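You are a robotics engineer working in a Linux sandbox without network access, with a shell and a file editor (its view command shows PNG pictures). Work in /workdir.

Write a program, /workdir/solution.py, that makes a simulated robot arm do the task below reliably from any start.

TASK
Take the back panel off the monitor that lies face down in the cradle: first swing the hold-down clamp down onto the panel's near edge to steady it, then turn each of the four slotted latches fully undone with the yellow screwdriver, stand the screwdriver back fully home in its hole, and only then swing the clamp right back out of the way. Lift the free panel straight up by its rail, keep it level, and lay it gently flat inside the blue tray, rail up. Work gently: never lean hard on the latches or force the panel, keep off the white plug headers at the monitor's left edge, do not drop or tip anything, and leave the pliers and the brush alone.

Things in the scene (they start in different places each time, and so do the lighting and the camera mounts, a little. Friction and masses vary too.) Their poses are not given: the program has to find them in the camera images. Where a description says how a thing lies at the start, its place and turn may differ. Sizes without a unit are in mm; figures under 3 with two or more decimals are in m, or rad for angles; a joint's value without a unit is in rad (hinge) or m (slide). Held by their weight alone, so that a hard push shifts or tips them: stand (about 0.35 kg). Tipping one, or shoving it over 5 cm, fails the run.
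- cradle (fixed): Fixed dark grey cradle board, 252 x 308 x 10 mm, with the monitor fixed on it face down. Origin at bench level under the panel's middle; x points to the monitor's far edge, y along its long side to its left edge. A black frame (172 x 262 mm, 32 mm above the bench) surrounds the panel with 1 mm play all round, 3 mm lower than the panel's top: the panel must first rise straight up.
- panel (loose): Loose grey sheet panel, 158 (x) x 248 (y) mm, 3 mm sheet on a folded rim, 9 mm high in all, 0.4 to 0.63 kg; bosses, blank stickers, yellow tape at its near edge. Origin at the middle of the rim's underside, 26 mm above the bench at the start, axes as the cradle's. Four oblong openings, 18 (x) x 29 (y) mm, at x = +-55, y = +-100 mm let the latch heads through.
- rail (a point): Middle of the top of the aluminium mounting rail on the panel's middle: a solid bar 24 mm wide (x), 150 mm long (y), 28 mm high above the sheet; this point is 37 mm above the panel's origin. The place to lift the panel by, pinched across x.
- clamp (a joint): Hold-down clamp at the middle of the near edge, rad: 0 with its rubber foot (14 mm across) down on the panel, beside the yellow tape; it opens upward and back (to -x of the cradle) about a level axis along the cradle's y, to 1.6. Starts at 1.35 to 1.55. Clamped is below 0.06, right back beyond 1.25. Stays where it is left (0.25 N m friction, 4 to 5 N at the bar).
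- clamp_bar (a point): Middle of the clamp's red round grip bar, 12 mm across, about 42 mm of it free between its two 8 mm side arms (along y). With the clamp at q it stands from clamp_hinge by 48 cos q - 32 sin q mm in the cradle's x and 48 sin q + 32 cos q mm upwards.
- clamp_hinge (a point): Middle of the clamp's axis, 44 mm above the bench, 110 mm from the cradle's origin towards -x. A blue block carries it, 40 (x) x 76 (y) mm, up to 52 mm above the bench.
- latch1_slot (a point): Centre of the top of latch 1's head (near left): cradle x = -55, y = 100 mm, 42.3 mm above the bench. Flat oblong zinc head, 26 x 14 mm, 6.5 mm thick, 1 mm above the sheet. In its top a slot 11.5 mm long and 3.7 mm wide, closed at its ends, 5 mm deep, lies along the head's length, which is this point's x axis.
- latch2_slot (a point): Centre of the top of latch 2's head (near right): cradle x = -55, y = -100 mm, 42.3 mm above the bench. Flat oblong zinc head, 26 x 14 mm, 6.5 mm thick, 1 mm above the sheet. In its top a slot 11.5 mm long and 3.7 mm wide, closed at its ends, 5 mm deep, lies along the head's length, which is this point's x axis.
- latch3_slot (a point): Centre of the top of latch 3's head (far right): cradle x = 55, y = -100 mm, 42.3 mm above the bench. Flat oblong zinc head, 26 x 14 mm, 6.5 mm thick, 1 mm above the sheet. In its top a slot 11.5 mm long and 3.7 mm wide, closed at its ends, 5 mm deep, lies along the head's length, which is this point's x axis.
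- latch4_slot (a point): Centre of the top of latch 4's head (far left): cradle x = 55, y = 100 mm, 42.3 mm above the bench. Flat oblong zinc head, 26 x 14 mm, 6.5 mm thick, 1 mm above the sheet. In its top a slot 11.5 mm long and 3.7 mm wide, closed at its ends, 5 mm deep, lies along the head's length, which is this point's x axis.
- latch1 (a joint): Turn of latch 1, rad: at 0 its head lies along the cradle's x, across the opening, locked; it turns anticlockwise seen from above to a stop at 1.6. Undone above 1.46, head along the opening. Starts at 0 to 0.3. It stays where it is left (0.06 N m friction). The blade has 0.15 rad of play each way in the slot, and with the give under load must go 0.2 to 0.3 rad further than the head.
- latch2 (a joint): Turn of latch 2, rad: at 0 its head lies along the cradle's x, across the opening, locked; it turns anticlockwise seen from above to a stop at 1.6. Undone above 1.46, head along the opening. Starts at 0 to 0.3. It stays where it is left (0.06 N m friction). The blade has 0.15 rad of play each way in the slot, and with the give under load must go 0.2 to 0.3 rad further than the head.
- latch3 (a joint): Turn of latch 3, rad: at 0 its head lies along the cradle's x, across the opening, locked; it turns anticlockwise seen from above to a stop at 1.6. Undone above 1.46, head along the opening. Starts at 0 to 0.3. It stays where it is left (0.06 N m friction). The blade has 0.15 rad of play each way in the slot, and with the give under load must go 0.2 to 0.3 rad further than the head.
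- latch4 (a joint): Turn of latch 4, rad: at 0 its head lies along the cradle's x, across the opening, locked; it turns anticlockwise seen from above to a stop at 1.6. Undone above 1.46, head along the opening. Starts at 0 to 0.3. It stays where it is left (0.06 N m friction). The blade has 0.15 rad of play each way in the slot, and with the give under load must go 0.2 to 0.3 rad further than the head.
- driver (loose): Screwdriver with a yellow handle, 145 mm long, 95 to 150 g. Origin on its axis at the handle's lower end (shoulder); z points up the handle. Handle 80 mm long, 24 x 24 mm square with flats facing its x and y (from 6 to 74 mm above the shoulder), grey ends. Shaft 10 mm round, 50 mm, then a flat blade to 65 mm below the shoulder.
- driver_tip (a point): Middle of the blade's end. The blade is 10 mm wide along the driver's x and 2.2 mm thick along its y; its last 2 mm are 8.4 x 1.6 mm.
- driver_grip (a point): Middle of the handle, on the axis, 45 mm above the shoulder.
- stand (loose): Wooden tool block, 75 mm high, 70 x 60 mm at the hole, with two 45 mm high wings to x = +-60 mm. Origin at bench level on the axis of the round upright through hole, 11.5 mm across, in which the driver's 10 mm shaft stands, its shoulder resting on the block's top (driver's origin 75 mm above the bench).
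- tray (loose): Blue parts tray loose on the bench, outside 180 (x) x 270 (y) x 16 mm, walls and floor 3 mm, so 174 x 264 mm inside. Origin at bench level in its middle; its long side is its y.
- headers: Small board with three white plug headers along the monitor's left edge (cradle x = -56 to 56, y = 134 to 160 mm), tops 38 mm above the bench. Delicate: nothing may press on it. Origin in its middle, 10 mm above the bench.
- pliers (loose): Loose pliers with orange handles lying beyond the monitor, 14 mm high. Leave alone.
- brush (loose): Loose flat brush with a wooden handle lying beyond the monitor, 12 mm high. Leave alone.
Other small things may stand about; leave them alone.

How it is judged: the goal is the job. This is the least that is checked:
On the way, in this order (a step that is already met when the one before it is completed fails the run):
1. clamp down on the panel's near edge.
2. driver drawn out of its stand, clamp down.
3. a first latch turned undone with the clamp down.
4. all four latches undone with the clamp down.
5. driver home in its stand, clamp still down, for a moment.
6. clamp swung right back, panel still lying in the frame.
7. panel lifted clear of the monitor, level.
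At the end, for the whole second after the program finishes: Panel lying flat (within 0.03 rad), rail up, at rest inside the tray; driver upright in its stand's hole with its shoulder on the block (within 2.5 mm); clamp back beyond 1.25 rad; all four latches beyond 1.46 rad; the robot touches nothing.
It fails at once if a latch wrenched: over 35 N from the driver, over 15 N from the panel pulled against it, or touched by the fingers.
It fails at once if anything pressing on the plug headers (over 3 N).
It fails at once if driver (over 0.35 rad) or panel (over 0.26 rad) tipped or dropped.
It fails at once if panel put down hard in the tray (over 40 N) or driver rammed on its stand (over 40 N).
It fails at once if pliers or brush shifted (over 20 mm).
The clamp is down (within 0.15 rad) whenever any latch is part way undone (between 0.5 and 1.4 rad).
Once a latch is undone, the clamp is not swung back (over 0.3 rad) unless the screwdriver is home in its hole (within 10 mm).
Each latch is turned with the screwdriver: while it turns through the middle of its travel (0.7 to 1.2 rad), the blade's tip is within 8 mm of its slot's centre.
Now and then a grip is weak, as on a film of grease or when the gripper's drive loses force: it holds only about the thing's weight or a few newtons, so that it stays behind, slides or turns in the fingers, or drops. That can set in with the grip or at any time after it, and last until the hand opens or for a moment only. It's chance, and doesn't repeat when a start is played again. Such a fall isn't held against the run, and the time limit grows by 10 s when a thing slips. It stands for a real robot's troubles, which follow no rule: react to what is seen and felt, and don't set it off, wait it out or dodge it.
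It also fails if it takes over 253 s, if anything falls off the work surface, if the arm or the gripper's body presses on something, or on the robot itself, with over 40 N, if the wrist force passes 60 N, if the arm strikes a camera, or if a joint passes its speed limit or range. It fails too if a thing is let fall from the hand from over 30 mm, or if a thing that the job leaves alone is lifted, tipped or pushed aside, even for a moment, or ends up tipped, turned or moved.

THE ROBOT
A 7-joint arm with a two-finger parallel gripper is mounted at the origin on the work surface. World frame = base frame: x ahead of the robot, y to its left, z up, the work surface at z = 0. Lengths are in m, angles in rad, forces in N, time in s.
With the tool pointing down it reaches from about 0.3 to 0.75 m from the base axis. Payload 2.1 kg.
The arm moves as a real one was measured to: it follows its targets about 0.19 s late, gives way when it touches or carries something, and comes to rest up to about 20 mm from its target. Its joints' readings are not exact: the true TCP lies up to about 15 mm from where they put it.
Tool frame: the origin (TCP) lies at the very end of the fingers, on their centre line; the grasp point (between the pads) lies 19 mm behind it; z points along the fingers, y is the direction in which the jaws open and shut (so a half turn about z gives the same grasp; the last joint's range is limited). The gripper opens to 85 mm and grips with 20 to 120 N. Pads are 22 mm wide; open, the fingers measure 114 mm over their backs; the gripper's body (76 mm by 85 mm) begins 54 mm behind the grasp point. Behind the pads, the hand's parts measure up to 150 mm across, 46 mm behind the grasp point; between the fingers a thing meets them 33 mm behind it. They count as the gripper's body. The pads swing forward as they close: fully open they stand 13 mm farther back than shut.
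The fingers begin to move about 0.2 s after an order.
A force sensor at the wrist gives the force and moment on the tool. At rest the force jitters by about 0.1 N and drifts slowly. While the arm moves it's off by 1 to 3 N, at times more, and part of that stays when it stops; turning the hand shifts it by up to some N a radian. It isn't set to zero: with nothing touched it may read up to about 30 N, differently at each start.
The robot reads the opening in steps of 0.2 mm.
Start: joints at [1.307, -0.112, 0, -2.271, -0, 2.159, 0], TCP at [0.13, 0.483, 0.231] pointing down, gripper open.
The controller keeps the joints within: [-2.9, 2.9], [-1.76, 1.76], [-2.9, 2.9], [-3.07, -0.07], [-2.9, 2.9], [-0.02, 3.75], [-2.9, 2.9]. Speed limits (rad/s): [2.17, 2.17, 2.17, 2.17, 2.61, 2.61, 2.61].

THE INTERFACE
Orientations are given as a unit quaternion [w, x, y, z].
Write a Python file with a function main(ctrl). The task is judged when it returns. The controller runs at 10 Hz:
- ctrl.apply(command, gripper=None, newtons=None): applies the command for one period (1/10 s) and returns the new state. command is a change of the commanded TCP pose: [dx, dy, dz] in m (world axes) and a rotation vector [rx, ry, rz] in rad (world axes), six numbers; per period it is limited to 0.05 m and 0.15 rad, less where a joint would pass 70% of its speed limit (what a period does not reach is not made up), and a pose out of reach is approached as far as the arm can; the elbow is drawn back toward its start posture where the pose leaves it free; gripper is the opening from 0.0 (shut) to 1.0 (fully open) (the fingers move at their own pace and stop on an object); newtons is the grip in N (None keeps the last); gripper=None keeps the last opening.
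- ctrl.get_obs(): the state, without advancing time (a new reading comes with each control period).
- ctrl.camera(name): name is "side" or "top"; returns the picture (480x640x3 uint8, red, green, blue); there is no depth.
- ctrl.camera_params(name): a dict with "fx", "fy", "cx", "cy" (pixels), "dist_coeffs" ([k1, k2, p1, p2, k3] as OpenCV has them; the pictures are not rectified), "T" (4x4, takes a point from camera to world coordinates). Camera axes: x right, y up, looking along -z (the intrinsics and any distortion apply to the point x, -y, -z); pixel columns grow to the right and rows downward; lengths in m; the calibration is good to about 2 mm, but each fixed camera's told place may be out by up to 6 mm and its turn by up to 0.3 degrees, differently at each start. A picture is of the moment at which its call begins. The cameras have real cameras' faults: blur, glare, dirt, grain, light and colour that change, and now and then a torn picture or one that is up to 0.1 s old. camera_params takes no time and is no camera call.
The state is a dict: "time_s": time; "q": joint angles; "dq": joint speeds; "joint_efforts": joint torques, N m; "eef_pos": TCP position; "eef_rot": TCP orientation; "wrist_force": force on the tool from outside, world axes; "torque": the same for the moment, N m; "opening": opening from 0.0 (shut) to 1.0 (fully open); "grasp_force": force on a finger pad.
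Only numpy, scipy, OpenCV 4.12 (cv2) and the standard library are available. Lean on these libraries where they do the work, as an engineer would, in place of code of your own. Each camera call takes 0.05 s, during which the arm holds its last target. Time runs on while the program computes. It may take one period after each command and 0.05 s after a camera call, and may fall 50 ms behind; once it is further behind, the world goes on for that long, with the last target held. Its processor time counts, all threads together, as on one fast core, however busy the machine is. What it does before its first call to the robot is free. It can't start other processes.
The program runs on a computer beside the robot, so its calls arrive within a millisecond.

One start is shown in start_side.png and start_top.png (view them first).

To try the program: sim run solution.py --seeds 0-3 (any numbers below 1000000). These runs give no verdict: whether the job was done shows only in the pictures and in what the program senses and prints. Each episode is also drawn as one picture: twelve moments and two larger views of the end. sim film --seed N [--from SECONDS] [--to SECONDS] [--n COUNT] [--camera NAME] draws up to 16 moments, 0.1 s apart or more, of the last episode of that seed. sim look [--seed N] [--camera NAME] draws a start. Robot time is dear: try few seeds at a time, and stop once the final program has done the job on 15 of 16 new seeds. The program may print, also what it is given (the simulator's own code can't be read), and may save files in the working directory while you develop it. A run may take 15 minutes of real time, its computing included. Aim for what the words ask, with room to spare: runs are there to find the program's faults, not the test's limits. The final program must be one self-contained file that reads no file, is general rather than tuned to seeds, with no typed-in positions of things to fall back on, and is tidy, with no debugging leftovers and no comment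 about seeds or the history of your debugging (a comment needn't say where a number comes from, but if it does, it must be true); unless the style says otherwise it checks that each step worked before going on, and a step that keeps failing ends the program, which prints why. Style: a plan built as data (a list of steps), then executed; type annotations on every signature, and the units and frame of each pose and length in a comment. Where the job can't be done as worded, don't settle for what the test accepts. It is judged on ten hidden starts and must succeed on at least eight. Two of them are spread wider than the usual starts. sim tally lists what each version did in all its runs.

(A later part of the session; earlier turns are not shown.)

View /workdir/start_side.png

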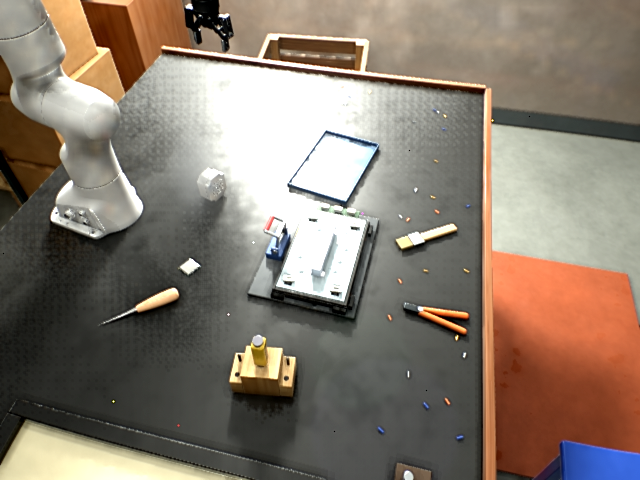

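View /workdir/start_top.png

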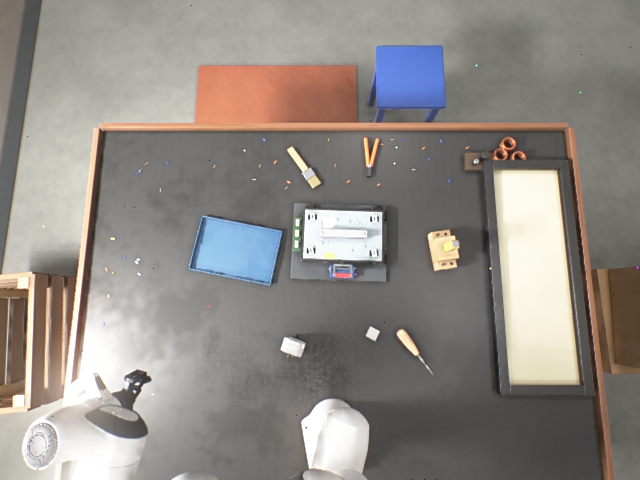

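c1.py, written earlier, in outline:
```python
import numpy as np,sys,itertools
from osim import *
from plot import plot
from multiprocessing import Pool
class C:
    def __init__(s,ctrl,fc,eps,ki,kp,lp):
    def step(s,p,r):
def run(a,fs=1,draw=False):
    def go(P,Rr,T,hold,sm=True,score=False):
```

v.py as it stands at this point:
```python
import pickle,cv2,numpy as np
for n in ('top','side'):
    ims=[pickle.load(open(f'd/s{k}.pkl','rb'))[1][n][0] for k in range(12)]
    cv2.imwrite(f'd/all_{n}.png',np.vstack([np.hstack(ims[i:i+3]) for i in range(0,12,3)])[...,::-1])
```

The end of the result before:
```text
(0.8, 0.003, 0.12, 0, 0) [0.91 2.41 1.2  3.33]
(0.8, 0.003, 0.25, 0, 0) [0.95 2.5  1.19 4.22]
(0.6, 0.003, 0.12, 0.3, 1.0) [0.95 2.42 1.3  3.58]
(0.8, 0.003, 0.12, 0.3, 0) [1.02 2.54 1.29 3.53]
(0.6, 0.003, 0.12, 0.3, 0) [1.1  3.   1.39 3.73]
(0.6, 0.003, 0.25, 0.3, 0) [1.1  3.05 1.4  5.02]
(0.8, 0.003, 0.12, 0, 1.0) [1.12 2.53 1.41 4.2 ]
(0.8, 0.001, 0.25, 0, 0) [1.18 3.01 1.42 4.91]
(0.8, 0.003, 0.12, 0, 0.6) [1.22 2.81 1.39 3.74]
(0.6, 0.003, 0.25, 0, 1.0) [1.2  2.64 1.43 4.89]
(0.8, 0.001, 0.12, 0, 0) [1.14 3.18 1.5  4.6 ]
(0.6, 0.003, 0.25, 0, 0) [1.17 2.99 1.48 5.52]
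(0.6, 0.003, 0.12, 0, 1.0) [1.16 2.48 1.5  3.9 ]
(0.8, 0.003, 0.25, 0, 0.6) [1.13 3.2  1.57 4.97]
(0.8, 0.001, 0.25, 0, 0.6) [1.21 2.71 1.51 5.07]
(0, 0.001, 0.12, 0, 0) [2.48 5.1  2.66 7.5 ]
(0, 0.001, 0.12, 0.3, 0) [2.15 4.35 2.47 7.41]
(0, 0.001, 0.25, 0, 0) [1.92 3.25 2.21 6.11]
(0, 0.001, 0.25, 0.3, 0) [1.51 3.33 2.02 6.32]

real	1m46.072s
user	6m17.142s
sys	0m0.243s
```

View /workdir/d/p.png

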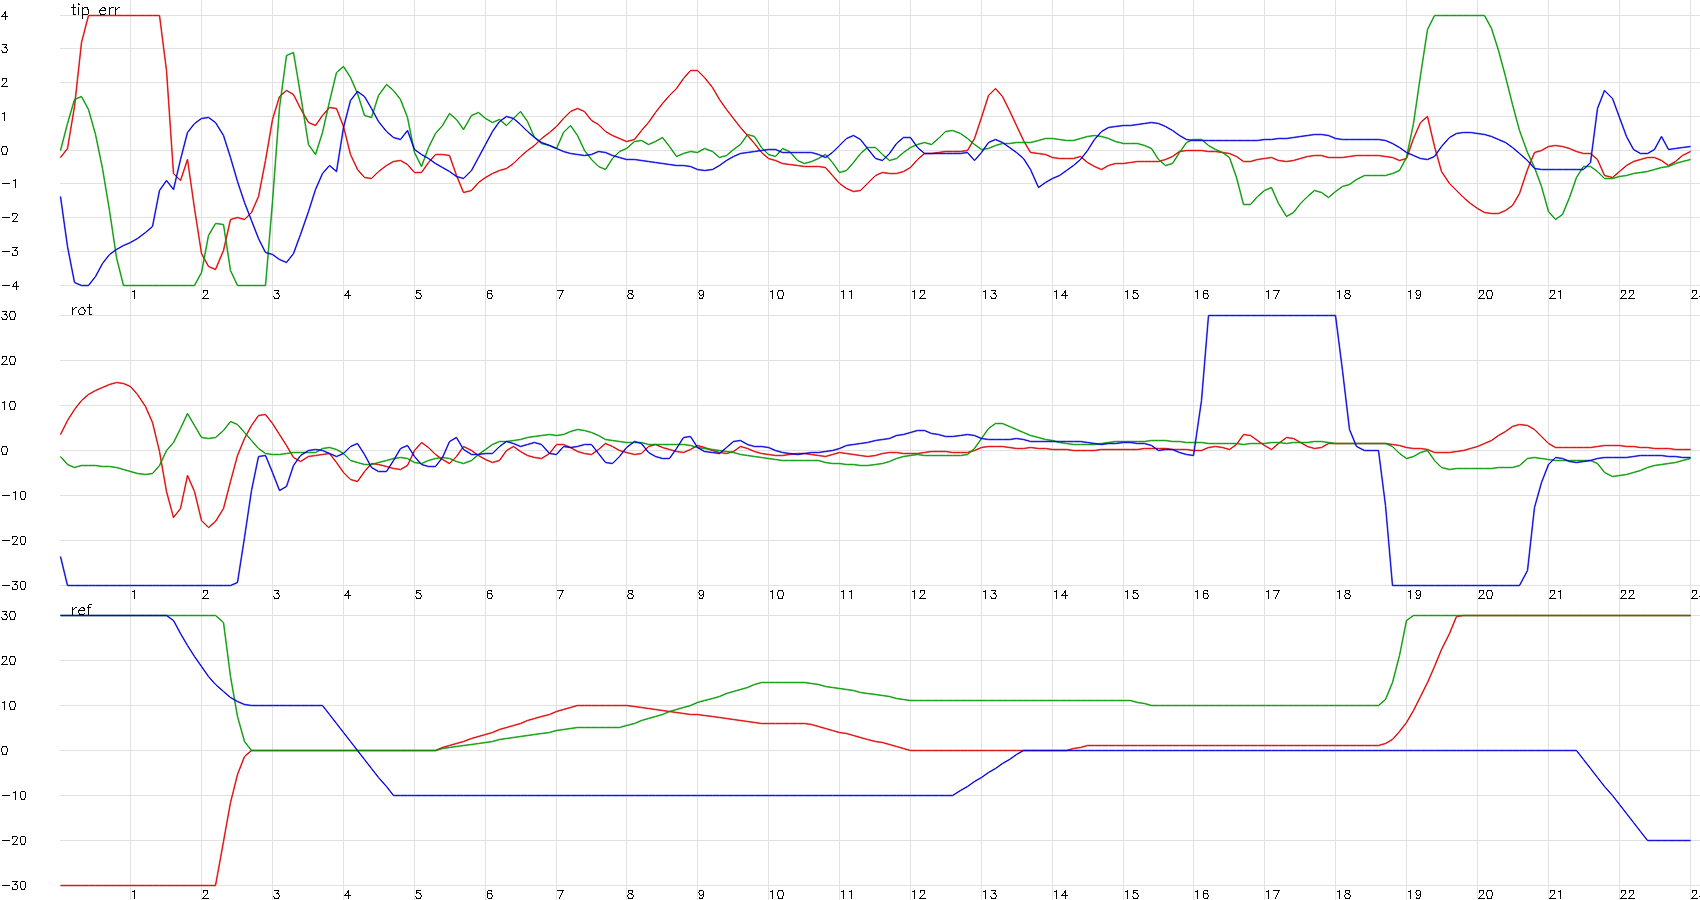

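```bash
cd /workdir; cat > c2.py <<'E'
import numpy as np,sys,itertools,c1
from c1 import *
class C:
    def __init__(s,ctrl,*a):
        s.c=ctrl;s.o=ctrl.get_obs();s.p=s.o['eef_pos'].copy();s.r=R.from_quat(s.o['eef_rot'],scalar_first=True)
        s.tip=np.array([0,0,.1]);s.h=[(s.p+s.r.apply(s.tip),s.r)]*4;s.I=np.zeros(6);s.a=a
    def step(s,p,r):
        fc,eps,ki,kp,lg,kv,db,kr,fw=s.a
        p=p+r.apply(s.tip)
        o=s.o;xr=R.from_quat(o['eef_rot'],scalar_first=True);x=o['eef_pos']+xr.apply(s.tip);q=o['q']
        J=jac(q,x);Jf=jac(q,o['eef_pos']-.1734*xr.as_matrix()[:,2]);K=Jf.T@(KX[:,None]*Jf)+np.diag(KQ);Ji=np.linalg.pinv(J)
        er=lambda a:np.r_[a[0]-x,(a[1]*xr.inv()).as_rotvec()]
        s.h=s.h[1:]+[(p,r)]; E=[er(a) for a in s.h]
        lag=E[0]*lg+E[1]*(1-lg)
        v=E[3]-E[2]; vv=E[3]-E[1]
        lag[3:]-=lag[3:].clip(-db,db)
        s.I+=np.r_[[ki]*3,[kr]*3]*lag/(1+(np.linalg.norm(vv[:3])/.01)**2+(np.linalg.norm(vv[3:])/.1)**2)
        d=Ji@(lag+kv*v)
        off=J@np.linalg.solve(K,FR*np.array([fc]*4+[fw]*3)*np.clip(d/eps,-1,1))+s.I+kp*np.r_[lag[:3].clip(-.005,.005),0,0,0]
        rc=R.from_rotvec(off[3:])*r;pc=p+off[:3]-rc.apply(s.tip)
        s.o=s.c.apply(np.r_[pc-s.p,(rc*s.r.inv()).as_rotvec()]);s.p,s.r=pc,rc
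        return s.o
c1.C=C
def g(a):
    r=np.mean([run(a,fs) for fs in(.85,1.15)],0); return r[0]+r[2]+.15*(r[1]+r[3]),r
if __name__=='__main__':
    m=np.array([.75,.003,.15,.15,.5,2.5,.004,.1,.7]);sd=np.array([.15,.0015,.07,.2,.4,1.5,.004,.06,.2]);P=Pool(4)
    for it in range(7):
        X=np.abs(m+sd*np.random.randn(48,9));X[0]=m;res=P.map(g,[tuple(x) for x in X]);i=np.argsort([r[0] for r in res])[:8]
        m=X[i].mean(0);sd=.6*X[i].std(0)+.35*sd;print(m.round(4),res[i[0]],flush=True)
    print([run(tuple(m),fs) for fs in (.7,1,1.3)]);run(tuple(m),1,True)
E
export OMP_NUM_THREADS=1 OPENBLAS_NUM_THREADS=1; time python3 c2.py
```

View /workdir/d/p.png

```text
[0.7404 0.0032 0.1276 0.1094 0.5294 3.1625 0.005  0.0792 0.7544] (np.float64(2.902567227989022), array([0.91287193, 2.29515083, 1.17142003, 3.16001762]))
[0.7485 0.0036 0.1569 0.1004 0.5278 2.8962 0.0052 0.0634 0.7787] (np.float64(2.492773298529275), array([0.74784606, 1.80639263, 0.98410959, 3.26572506]))
[0.7673 0.0038 0.1633 0.1012 0.4663 2.9889 0.006  0.055  0.7909] (np.float64(2.46174563762757), array([0.67616807, 1.62807127, 1.03486089, 3.37670656]))
[0.7468 0.0038 0.168  0.1073 0.4168 3.2856 0.0055 0.0507 0.8774] (np.float64(2.3782568548752314), array([0.72918454, 1.73989692, 0.99819721, 2.59927038]))
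[0.7674 0.004  0.1707 0.0973 0.4579 3.5262 0.0054 0.0464 0.8956] (np.float64(2.467381606987824), array([0.76024361, 1.40409168, 1.05449428, 2.94686642]))
[0.7713 0.004  0.1767 0.109  0.4234 3.7378 0.0066 0.0404 0.9161] (np.float64(2.297389823353945), array([0.63891978, 1.48748131, 0.98373069, 3.01078106]))
[0.7806 0.0041 0.1685 0.1039 0.4308 3.6402 0.0068 0.0393 0.9259] (np.float64(2.34847373477831), array([0.67522324, 1.20521904, 1.03357707, 3.05927044]))
[(np.float64(0.7559299652984516), np.float64(1.6621749583151302), np.float64(1.0001537280569084), np.float64(3.309348997676479)), (np.float64(0.8501941198696283), np.float64(1.65728718724485), np.float64(1.0358412763818272), np.float64(2.9832461446891956)), (np.float64(0.8599832975240758), np.float64(1.7973028474566897), np.float64(1.440030611257445), np.float64(4.447718760195931))]

real	4m39.836s
user	17m56.919s
sys	0m0.236s
```

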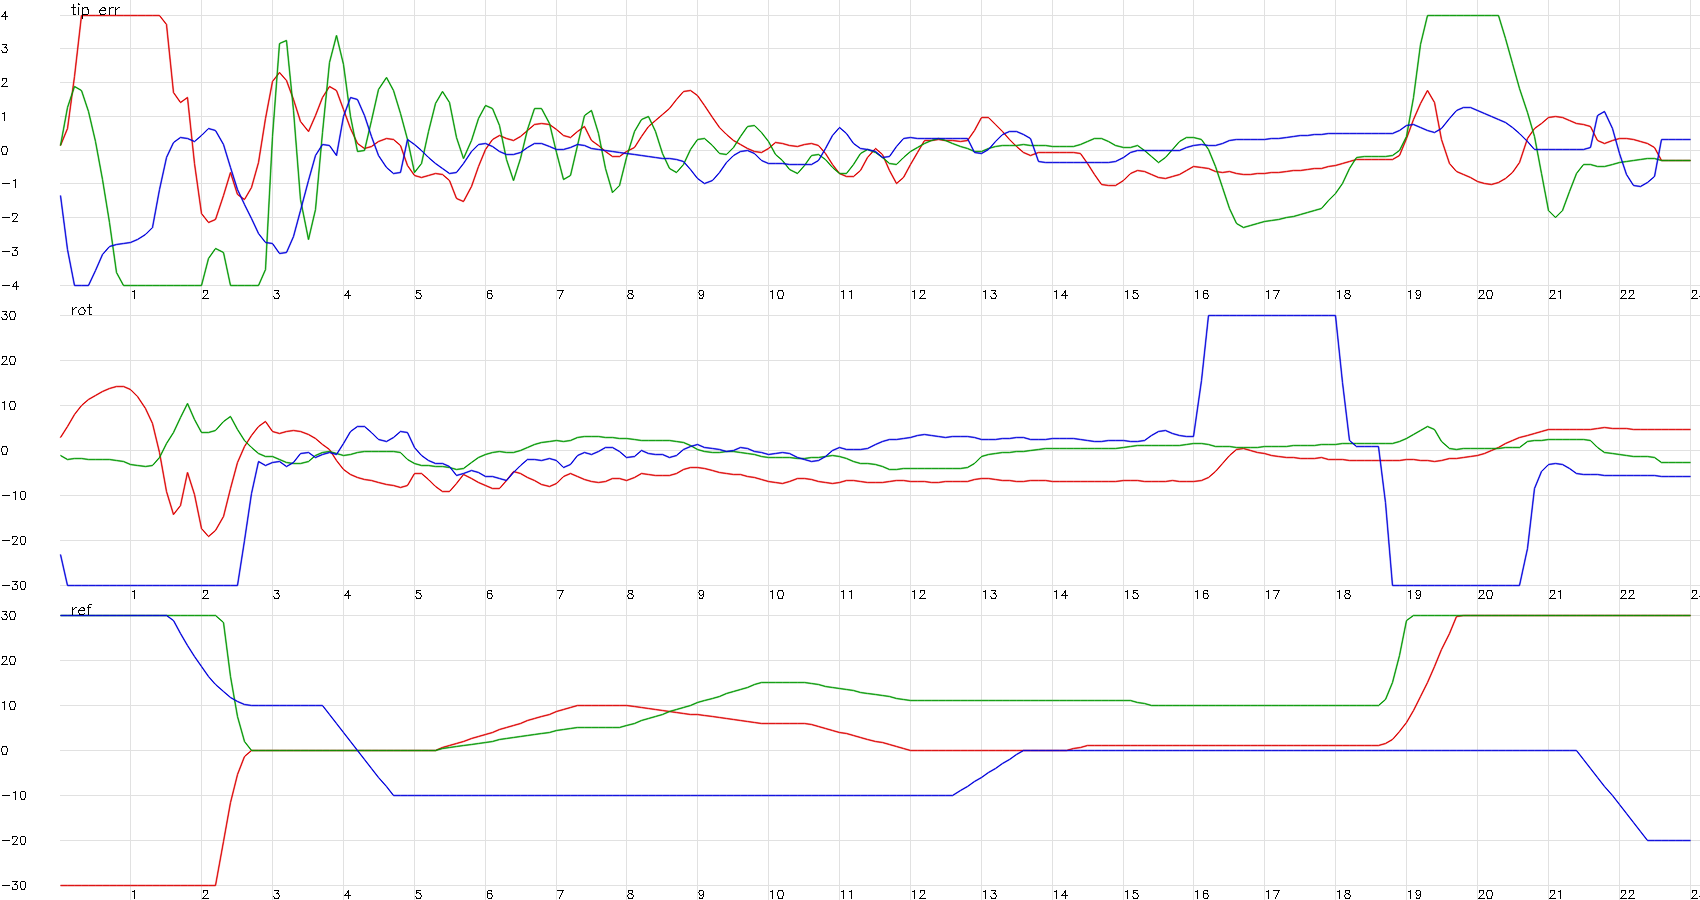

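```bash
cd /workdir; mkdir -p src; cat > src/a_head.py <<'E'
"""Take the back panel off a monitor: clamp, four latches, driver home, unclamp, panel to tray.

The cameras place things to about a centimetre; touching the rail ties that to the arm's own
readings, and the slots, the stand's hole and every stop are then found by feel.

Units are m, rad, N and s throughout. Frames:
  camera world  the base frame as the cameras' calibration gives it
  arm world     the base frame as the joint readings give it (the two differ by up to 2 cm)
  cradle        origin on the bench under the panel's middle, x to the far edge, y to the left
  hand          origin at the TCP, z along the fingers, y along the jaws' travel
A "place" is an array (x, y, yaw) of a thing's origin on the bench.
"""
from __future__ import annotations

import itertools
from collections import deque
from dataclasses import dataclass
from typing import Any, Callable, Iterator, Sequence

import cv2
import numpy as np
from scipy import ndimage, optimize
from scipy.spatial.transform import Rotation

Array = np.ndarray
Vector = Sequence[float] | np.ndarray
Box = tuple[float, float, float, float]  # half x, half y, bottom z, top z; m, the thing's frame

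X, Y, Z = np.eye(3)

# Heights above the bench and cradle-frame positions, m.
SHEET_Z = 0.035
RAIL_TOP_Z = 0.063
RAIL_HALF = np.array([0.012, 0.075])
PANEL_HALF = np.array([0.079, 0.124])
HEAD_TOP_Z = 0.0423
LATCHES = {1: (-0.055, 0.1), 2: (-0.055, -0.1), 3: (0.055, -0.1), 4: (0.055, 0.1)}
HINGE = np.array([-0.110, 0.0, 0.044])
STAND_TOP_Z = 0.075
BLADE_REACH = 0.065  # driver's shoulder to its tip

# Shapes that the cameras look for.
PANEL: list[Box] = [(0.079, 0.124, SHEET_Z, SHEET_Z), (0.012, 0.075, SHEET_Z, RAIL_TOP_Z)]
STAND: list[Box] = [(0.060, 0.030, 0.0, 0.045), (0.035, 0.030, 0.045, STAND_TOP_Z)]
HANDLE: list[Box] = [(0.012, 0.012, 0.081, 0.149)]
TRAY: list[Box] = [(0.090, 0.135, 0.0, 0.016)]


class StepFailed(Exception):
    """A step did not have its effect; the message says why."""


def turn(yaw: float) -> Array:
    """Rotation matrix of a turn by yaw (rad) about the vertical."""
    c, s = np.cos(yaw), np.sin(yaw)
    return np.array([[c, -s, 0.0], [s, c, 0.0], [0.0, 0.0, 1.0]])


def placed(place: Array, points: Vector) -> Array:
    """World position (m) of points (m) given in the frame of a thing standing at place."""
    return np.asarray(points) @ turn(place[2]).T + [place[0], place[1], 0.0]


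def nearest(angle: float, to: float, period: float = np.pi) -> float:
    """The angle (rad), give or take whole periods, that is nearest another."""
    return angle - period * round((angle - to) / period)


E
cat > src/b_vision.py <<'E'
# ---------------------------------------------------------------------------- seeing

MAP_CORNER = np.array([0.10, -0.70])  # of the bench map; m, camera world
MAP_CELL = 0.004  # m
MAP_SIZE = (200, 350)  # cells along x and y
ZOOM = 2  # pictures are enlarged by this while they are rectified


class View:
    """A rectified, denoised picture from one camera, with its geometry."""

    def __init__(self, ctrl: Any, name: str, shots: int = 5) -> None:
        params = ctrl.camera_params(name)
        frames = np.sort([ctrl.camera(name) for _ in range(shots)], axis=0)
        picture = frames[1:-1].mean(axis=0, dtype=np.float32)
        lens = np.array([[params["fx"], 0, params["cx"]], [0, params["fy"], params["cy"]],
                         [0, 0, 1]])
        zoomed = np.diag([ZOOM, ZOOM, 1.0]) @ lens
        size = (picture.shape[1] * ZOOM, picture.shape[0] * ZOOM)
        maps = cv2.initUndistortRectifyMap(lens, np.asarray(params["dist_coeffs"]), None, zoomed,
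                                           size, cv2.CV_32FC1)
        self.image = cv2.remap(picture, *maps, cv2.INTER_CUBIC)
        pose = np.asarray(params["T"])
        self.eye = pose[:3, 3]  # m, camera world
        self.matrix = zoomed @ np.diag([1.0, -1.0, -1.0]) @ np.linalg.inv(pose)[:3]
        self.blurred = {width: cv2.GaussianBlur(self.image, (0, 0), width) for width in (1, 3)}

    def pixels(self, points: Array) -> Array:
        """Where points (m, camera world) appear in the picture."""
        rays = points @ self.matrix[:, :3].T + self.matrix[:, 3]
        return rays[..., :2] / rays[..., 2:]

    def colours(self, pixels: Array, blur: int = 1) -> Array:
        """Colours at a two-dimensional array of pixel positions."""
        return cv2.remap(self.blurred[blur], pixels.astype(np.float32), None, cv2.INTER_LINEAR)

    def bench_map(self, z: float) -> Array:
        """The level plane at height z (m) seen from straight above; rows are y, columns x."""
        cells = np.array([[MAP_CELL, 0, MAP_CORNER[0]], [0, MAP_CELL, MAP_CORNER[1]],
                          [0, 0, z], [0, 0, 1]])
        return cv2.warpPerspective(self.blurred[1], self.matrix @ cells, MAP_SIZE,
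                                   flags=cv2.INTER_LINEAR | cv2.WARP_INVERSE_MAP)


def visible_edges(boxes: list[Box], eye: Array, piece: float = 0.025) -> Array:
    """Short pieces (n, 2 ends, 3) of the boxes' edges in sight of eye; m, the thing's frame."""
    pieces = []
    bounds = np.array([[(-x, -y, low), (x, y, high)] for x, y, low, high in boxes])
    for low, high in bounds:
        corners = {tuple(c) for c in itertools.product(*zip(low, high))}
        for a, b in itertools.combinations(np.array(sorted(corners)), 2):
            if np.count_nonzero(a != b) == 1:
                cuts = np.linspace(a, b, 1 + max(1, round(np.linalg.norm(b - a) / piece)))
                pieces.extend(zip(cuts, cuts[1:]))
    pieces = np.array(pieces)
    middles = pieces.mean(axis=1)[:, None, None]
    crossings = (bounds - middles) / (eye - middles)
    enters, leaves = crossings.min(axis=2).max(axis=2), crossings.max(axis=2).min(axis=2)
    return pieces[~(leaves > np.maximum(enters, 0) + 1e-6).any(axis=1)]


def edges_from(view: View, boxes: list[Box], place: Array) -> Array:
    """The edge pieces (m, the thing's frame) that the view has of a thing at place."""
    return visible_edges(boxes, (view.eye - [place[0], place[1], 0.0]) @ turn(place[2]))


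def edge_score(view: View, edges: Array, place: Array, blur: int = 1) -> float:
    """How sharply the colour changes across the edges of a thing at place (camera world)."""
    ends = view.pixels(placed(place, edges))
    along = ends[:, 1] - ends[:, 0]
    length = np.linalg.norm(along, axis=1)
    across = (along[:, ::-1] * [1, -1] * (blur / (length + 1e-9))[:, None])[:, None]
    samples = ends[:, :1] + np.linspace(0.1, 0.9, 7)[:, None] * along[:, None]
    change = view.colours(samples + across, blur) - view.colours(samples - across, blur)
    return float(np.average(np.sqrt(np.linalg.norm(change.mean(axis=1), axis=1)), weights=length))


def fit_edges(view: View, boxes: list[Box], guess: Array,
              blurs: Sequence[int] = (3, 1)) -> tuple[Array, float]:
    """The place (camera world) near guess that fits the view best, and its score."""
    edges = edges_from(view, boxes, guess)
    scale = np.array([0.001, 0.001, 0.001 / max(boxes[0][:2])])
    place, score = np.asarray(guess, float), 0.0
    for blur in blurs:
        fit = optimize.minimize(
            lambda step: -edge_score(view, edges, place + step * scale, blur), np.zeros(3),
            method="Nelder-Mead",
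            options={"initial_simplex": np.vstack([np.zeros(3), blur * np.eye(3)]),
                     "xatol": 0.1 * blur, "fatol": 0.01})
        place, score = place + fit.x * scale, -fit.fun
    return place, score


def fit_near(view: View, boxes: list[Box], guess: Array, reach: float = 0.018) -> tuple[Array, float]:
    """As fit_edges, for a guess that may be out by as much as reach (m)."""
    edges = edges_from(view, boxes, guess)
    shifts = np.arange(-reach, reach + 1e-6, 0.003)
    starts = [guess + [dx, dy, 0.0] for dx in shifts for dy in shifts]
    return fit_edges(view, boxes, max(starts, key=lambda start: edge_score(view, edges, start, 3)))


def rectangles(feature: Array, half: Vector, rim: float, count: int) -> list[Array]:
    """Places (camera world) where a rectangle of half sizes half (m) stands out of a bench map."""
    radius = int((np.hypot(*half) + rim) / MAP_CELL) + 1
    y, x = np.mgrid[-radius:radius + 1, -radius:radius + 1] * MAP_CELL
    yaws = np.arange(-np.pi / 2, np.pi / 2, np.pi / 30)
    contrasts = []
    for yaw in yaws:
        u, v = x * np.cos(yaw) + y * np.sin(yaw), y * np.cos(yaw) - x * np.sin(yaw)
        sides = []
        for a, b, half_a, half_b in ((u, v, *half), (-u, v, *half),
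                                     (v, u, *half[::-1]), (-v, u, *half[::-1])):
            kernel = np.sign(half_a - a) * (abs(a - half_a) < rim) * (abs(b) < half_b)
            sides.append(cv2.filter2D(feature, -1, (kernel / abs(kernel).sum()).astype(np.float32)))
        contrasts.append(np.min(sides, axis=0) + 0.25 * np.mean(sides, axis=0))
    best = np.max(contrasts, axis=0)
    rows, columns = np.nonzero(best == ndimage.maximum_filter(best, 15))
    order = np.argsort(-best[rows, columns])[:count]
    return [np.array([*(MAP_CORNER + MAP_CELL * np.array([column, row])),
                      yaws[np.argmax([c[row, column] for c in contrasts])]])
            for row, column in zip(rows[order], columns[order])]


def find(top: View, side: View, boxes: list[Box], guesses: list[Array]) -> Array:
    """The best guess, refined: its place (camera world) in the top and in the side view."""
    fits = []
    for guess in guesses:
        from_top, top_score = fit_edges(top, boxes, guess)
        from_side, side_score = fit_near(side, boxes, from_top)
        fits.append((top_score + side_score, np.array([from_top, from_side])))
    return max(fits, key=lambda fit: fit[0])[1]


def handle_yaw(views: Sequence[View], stand: Array) -> float:
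    """Turn (rad, camera world) of the handle's flats; stand is the stand's place in each view."""
    yaws = stand[0, 2] + np.arange(-np.pi / 4, np.pi / 4, np.pi / 48)
    shifts = np.arange(-0.0015, 0.0016, 0.001)
    scores = np.zeros(len(yaws))
    for view, place in zip(views, stand):
        for i, yaw in enumerate(yaws):
            centre = np.array([place[0], place[1], yaw])
            edges = edges_from(view, HANDLE, centre)
            scores[i] += max(edge_score(view, edges, centre + [dx, dy, 0.0])
                             for dx in shifts for dy in shifts)
    return float(yaws[np.argmax(ndimage.gaussian_filter1d(scores, 1.0, mode="wrap"))])


E
cat > tv.py <<'E'
import pickle,time,sys,glob
exec(open('src/a_head.py').read()+open('src/b_vision.py').read())
np.set_printoptions(precision=3,suppress=True,linewidth=170)
class Fake:
    def __init__(s,k): s.P,s.I,_=pickle.load(open(f'd/s{k}.pkl','rb')); s.i=0
    def camera_params(s,n): return s.P[n]
    def camera(s,n): s.i+=1; return s.I[n][s.i%len(s.I[n])]
def crop(v,items,c,w,size=240):
    c=v.pixels(np.array(c)); f=size/(2*w); M=np.array([[f,0,size/2-f*c[0]],[0,f,size/2-f*c[1]]])
    im=cv2.warpAffine(v.image,M,(size,size),flags=cv2.INTER_CUBIC).clip(0,255).astype(np.uint8)
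    for b,p in items:
        for e in v.pixels(placed(p,edges_from(v,b,p))):
            e=((e-c)*f+size/2)*16; cv2.line(im,tuple(e[0].astype(int)),tuple(e[1].astype(int)),(255,0,255),1,cv2.LINE_AA,4)
    return im
if __name__=='__main__':
  rows=[]
  for k in range(int(sys.argv[1]),int(sys.argv[2])):
    f=Fake(k);t=time.process_time();top,side=View(f,'top'),View(f,'side');T=[time.process_time()-t]
    P=find(top,side,PANEL,rectangles(top.bench_map(SHEET_Z).mean(2),PANEL_HALF,.008,2));T+=[time.process_time()-t]
    m=top.bench_map(.008);Tr=find(top,side,TRAY,rectangles(m[...,2]-m[...,0],TRAY[0][:2],.012,1));T+=[time.process_time()-t]
    m=top.bench_map(.04);S=find(top,side,STAND,rectangles(m[...,0]-m[...,2],(.06,.036),.012,3));T+=[time.process_time()-t]
    h=handle_yaw((top,side),S);T+=[time.process_time()-t]
    u=[1e3,1e3,1]
    print(k,P[0],(P[1]-P[0])*u,Tr[0],(Tr[1]-Tr[0])*u,S[0],(S[1]-S[0])*u,round(h-S[0,2],2),round(h,2),np.round(T,1))
    r=[]
    for i,v in enumerate((top,side)):
        z=1+.3*i
        r+=[crop(v,[(PANEL,P[i])],[*P[i,:2],.03],110*z),crop(v,[(TRAY,Tr[i])],[*Tr[i,:2],.0],110*z),crop(v,[(STAND,S[i])],[*S[i,:2],.06],55*z*z),crop(v,[(HANDLE,np.r_[S[i,:2],h])],[*S[i,:2],.115],25*z*z)]
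    rows.append(np.hstack(r))
  cv2.imwrite('d/z.png',np.vstack(rows[:6])[...,::-1])
  if len(rows)>6: cv2.imwrite('d/z2.png',np.vstack(rows[6:12])[...,::-1])
E
python3 tv.py 0 12
```

View /workdir/d/z.png

View /workdir/d/z2.png

```text
0 [ 0.631 -0.055  0.163] [-6.013 -1.01   0.002] [0.484 0.302 0.449] [-8.17  -1.517 -0.005] [ 0.611 -0.274  0.227] [-6.878 -0.447 -0.003] 0.2 0.42 [0.8 2.9 4.9 7.2 7.3]
1 [0.619 0.047 0.067] [  5.681 -14.829  -0.003] [ 0.572  0.412 -0.828] [  6.39  -15.666  -0.005] [ 0.562 -0.345  0.175] [  6.407 -13.533   0.007] -0.26 -0.09 [0.7 2.7 4.7 7.  7.1]
2 [ 0.576 -0.035 -0.252] [0.251 2.184 0.005] [ 0.406  0.398 -0.121] [-1.05  -1.2    0.001] [ 0.476 -0.302  0.046] [0.178 3.136 0.007] 0.13 0.18 [0.5 2.5 4.6 6.8 6.9]
3 [ 0.58  -0.113  0.078] [ 2.394  2.558 -0.004] [ 0.529  0.381 -0.61 ] [ 4.58  -8.023  0.002] [ 0.496 -0.332 -0.079] [0.87  4.747 0.003] 0.39 0.31 [0.6 2.9 5.1 8.  8.2]
4 [ 0.61  -0.069 -0.564] [ 3.123 -1.235  0.007] [0.434 0.286 0.694] [-1.875 -3.875  0.008] [ 0.466 -0.348  0.274] [-0.329 11.003 -0.006] 0.2 0.47 [0.4 2.7 4.8 7.  7.1]
5 [ 0.584 -0.11  -0.615] [ 0.342 -1.976  0.005] [ 0.502  0.434 -0.416] [-5.486 -0.039  0.008] [ 0.43  -0.325  0.098] [ 0.877 -1.063  0.003] 0.59 0.69 [0.2 2.4 4.5 6.7 6.8]
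6 [ 0.59  -0.158  0.155] [ 3.99   5.467 -0.003] [ 0.615  0.207 -0.942] [ 7.733  1.502 -0.002] [ 0.568 -0.409 -0.301] [ 2.145  6.914 -0.008] 0.59 0.29 [0.2 2.2 4.1 6.4 6.5]
7 [ 0.551 -0.065  0.45 ] [-2.173  1.341  0.002] [0.441 0.354 1.193] [-2.613 -1.591 -0.003] [ 0.582 -0.328  0.186] [-3.055  3.011 -0.009] 0.39 0.58 [0.2 2.2 4.2 6.4 6.5]
8 [0.563 0.047 0.321] [  2.908 -11.426  -0.028] [ 0.548  0.376 -1.606] [ -3.072 -11.357   0.011] [ 0.537 -0.415 -0.168] [-1.619 -2.156 -0.012] 0.65 0.49 [0.2 2.2 4.1 6.3 6.4]
9 [ 0.642 -0.011  0.01 ] [-11.518   1.17    0.015] [0.456 0.393 0.352] [-11.591  -2.434   0.009] [ 0.568 -0.329 -0.012] [-8.893 -0.235  0.009] 0.52 0.51 [0.3 2.3 4.2 6.4 6.5]
10 [ 0.588 -0.075 -0.445] [-1.328  9.397  0.003] [ 0.619  0.367 -1.382] [-6.464 10.177  0.006] [ 0.428 -0.417  0.226] [-0.753  6.079  0.005] 0.52 0.75 [0.2 2.2 4.1 6.3 6.4]
11 [ 0.576 -0.114 -0.454] [ 7.106 -0.373  0.   ] [ 0.407  0.264 -0.875] [7.675 0.717 0.003] [ 0.376 -0.267 -0.091] [6.203 0.733 0.008] -0.65 -0.75 [0.2 2.2 4.3 6.5 6.6]
```

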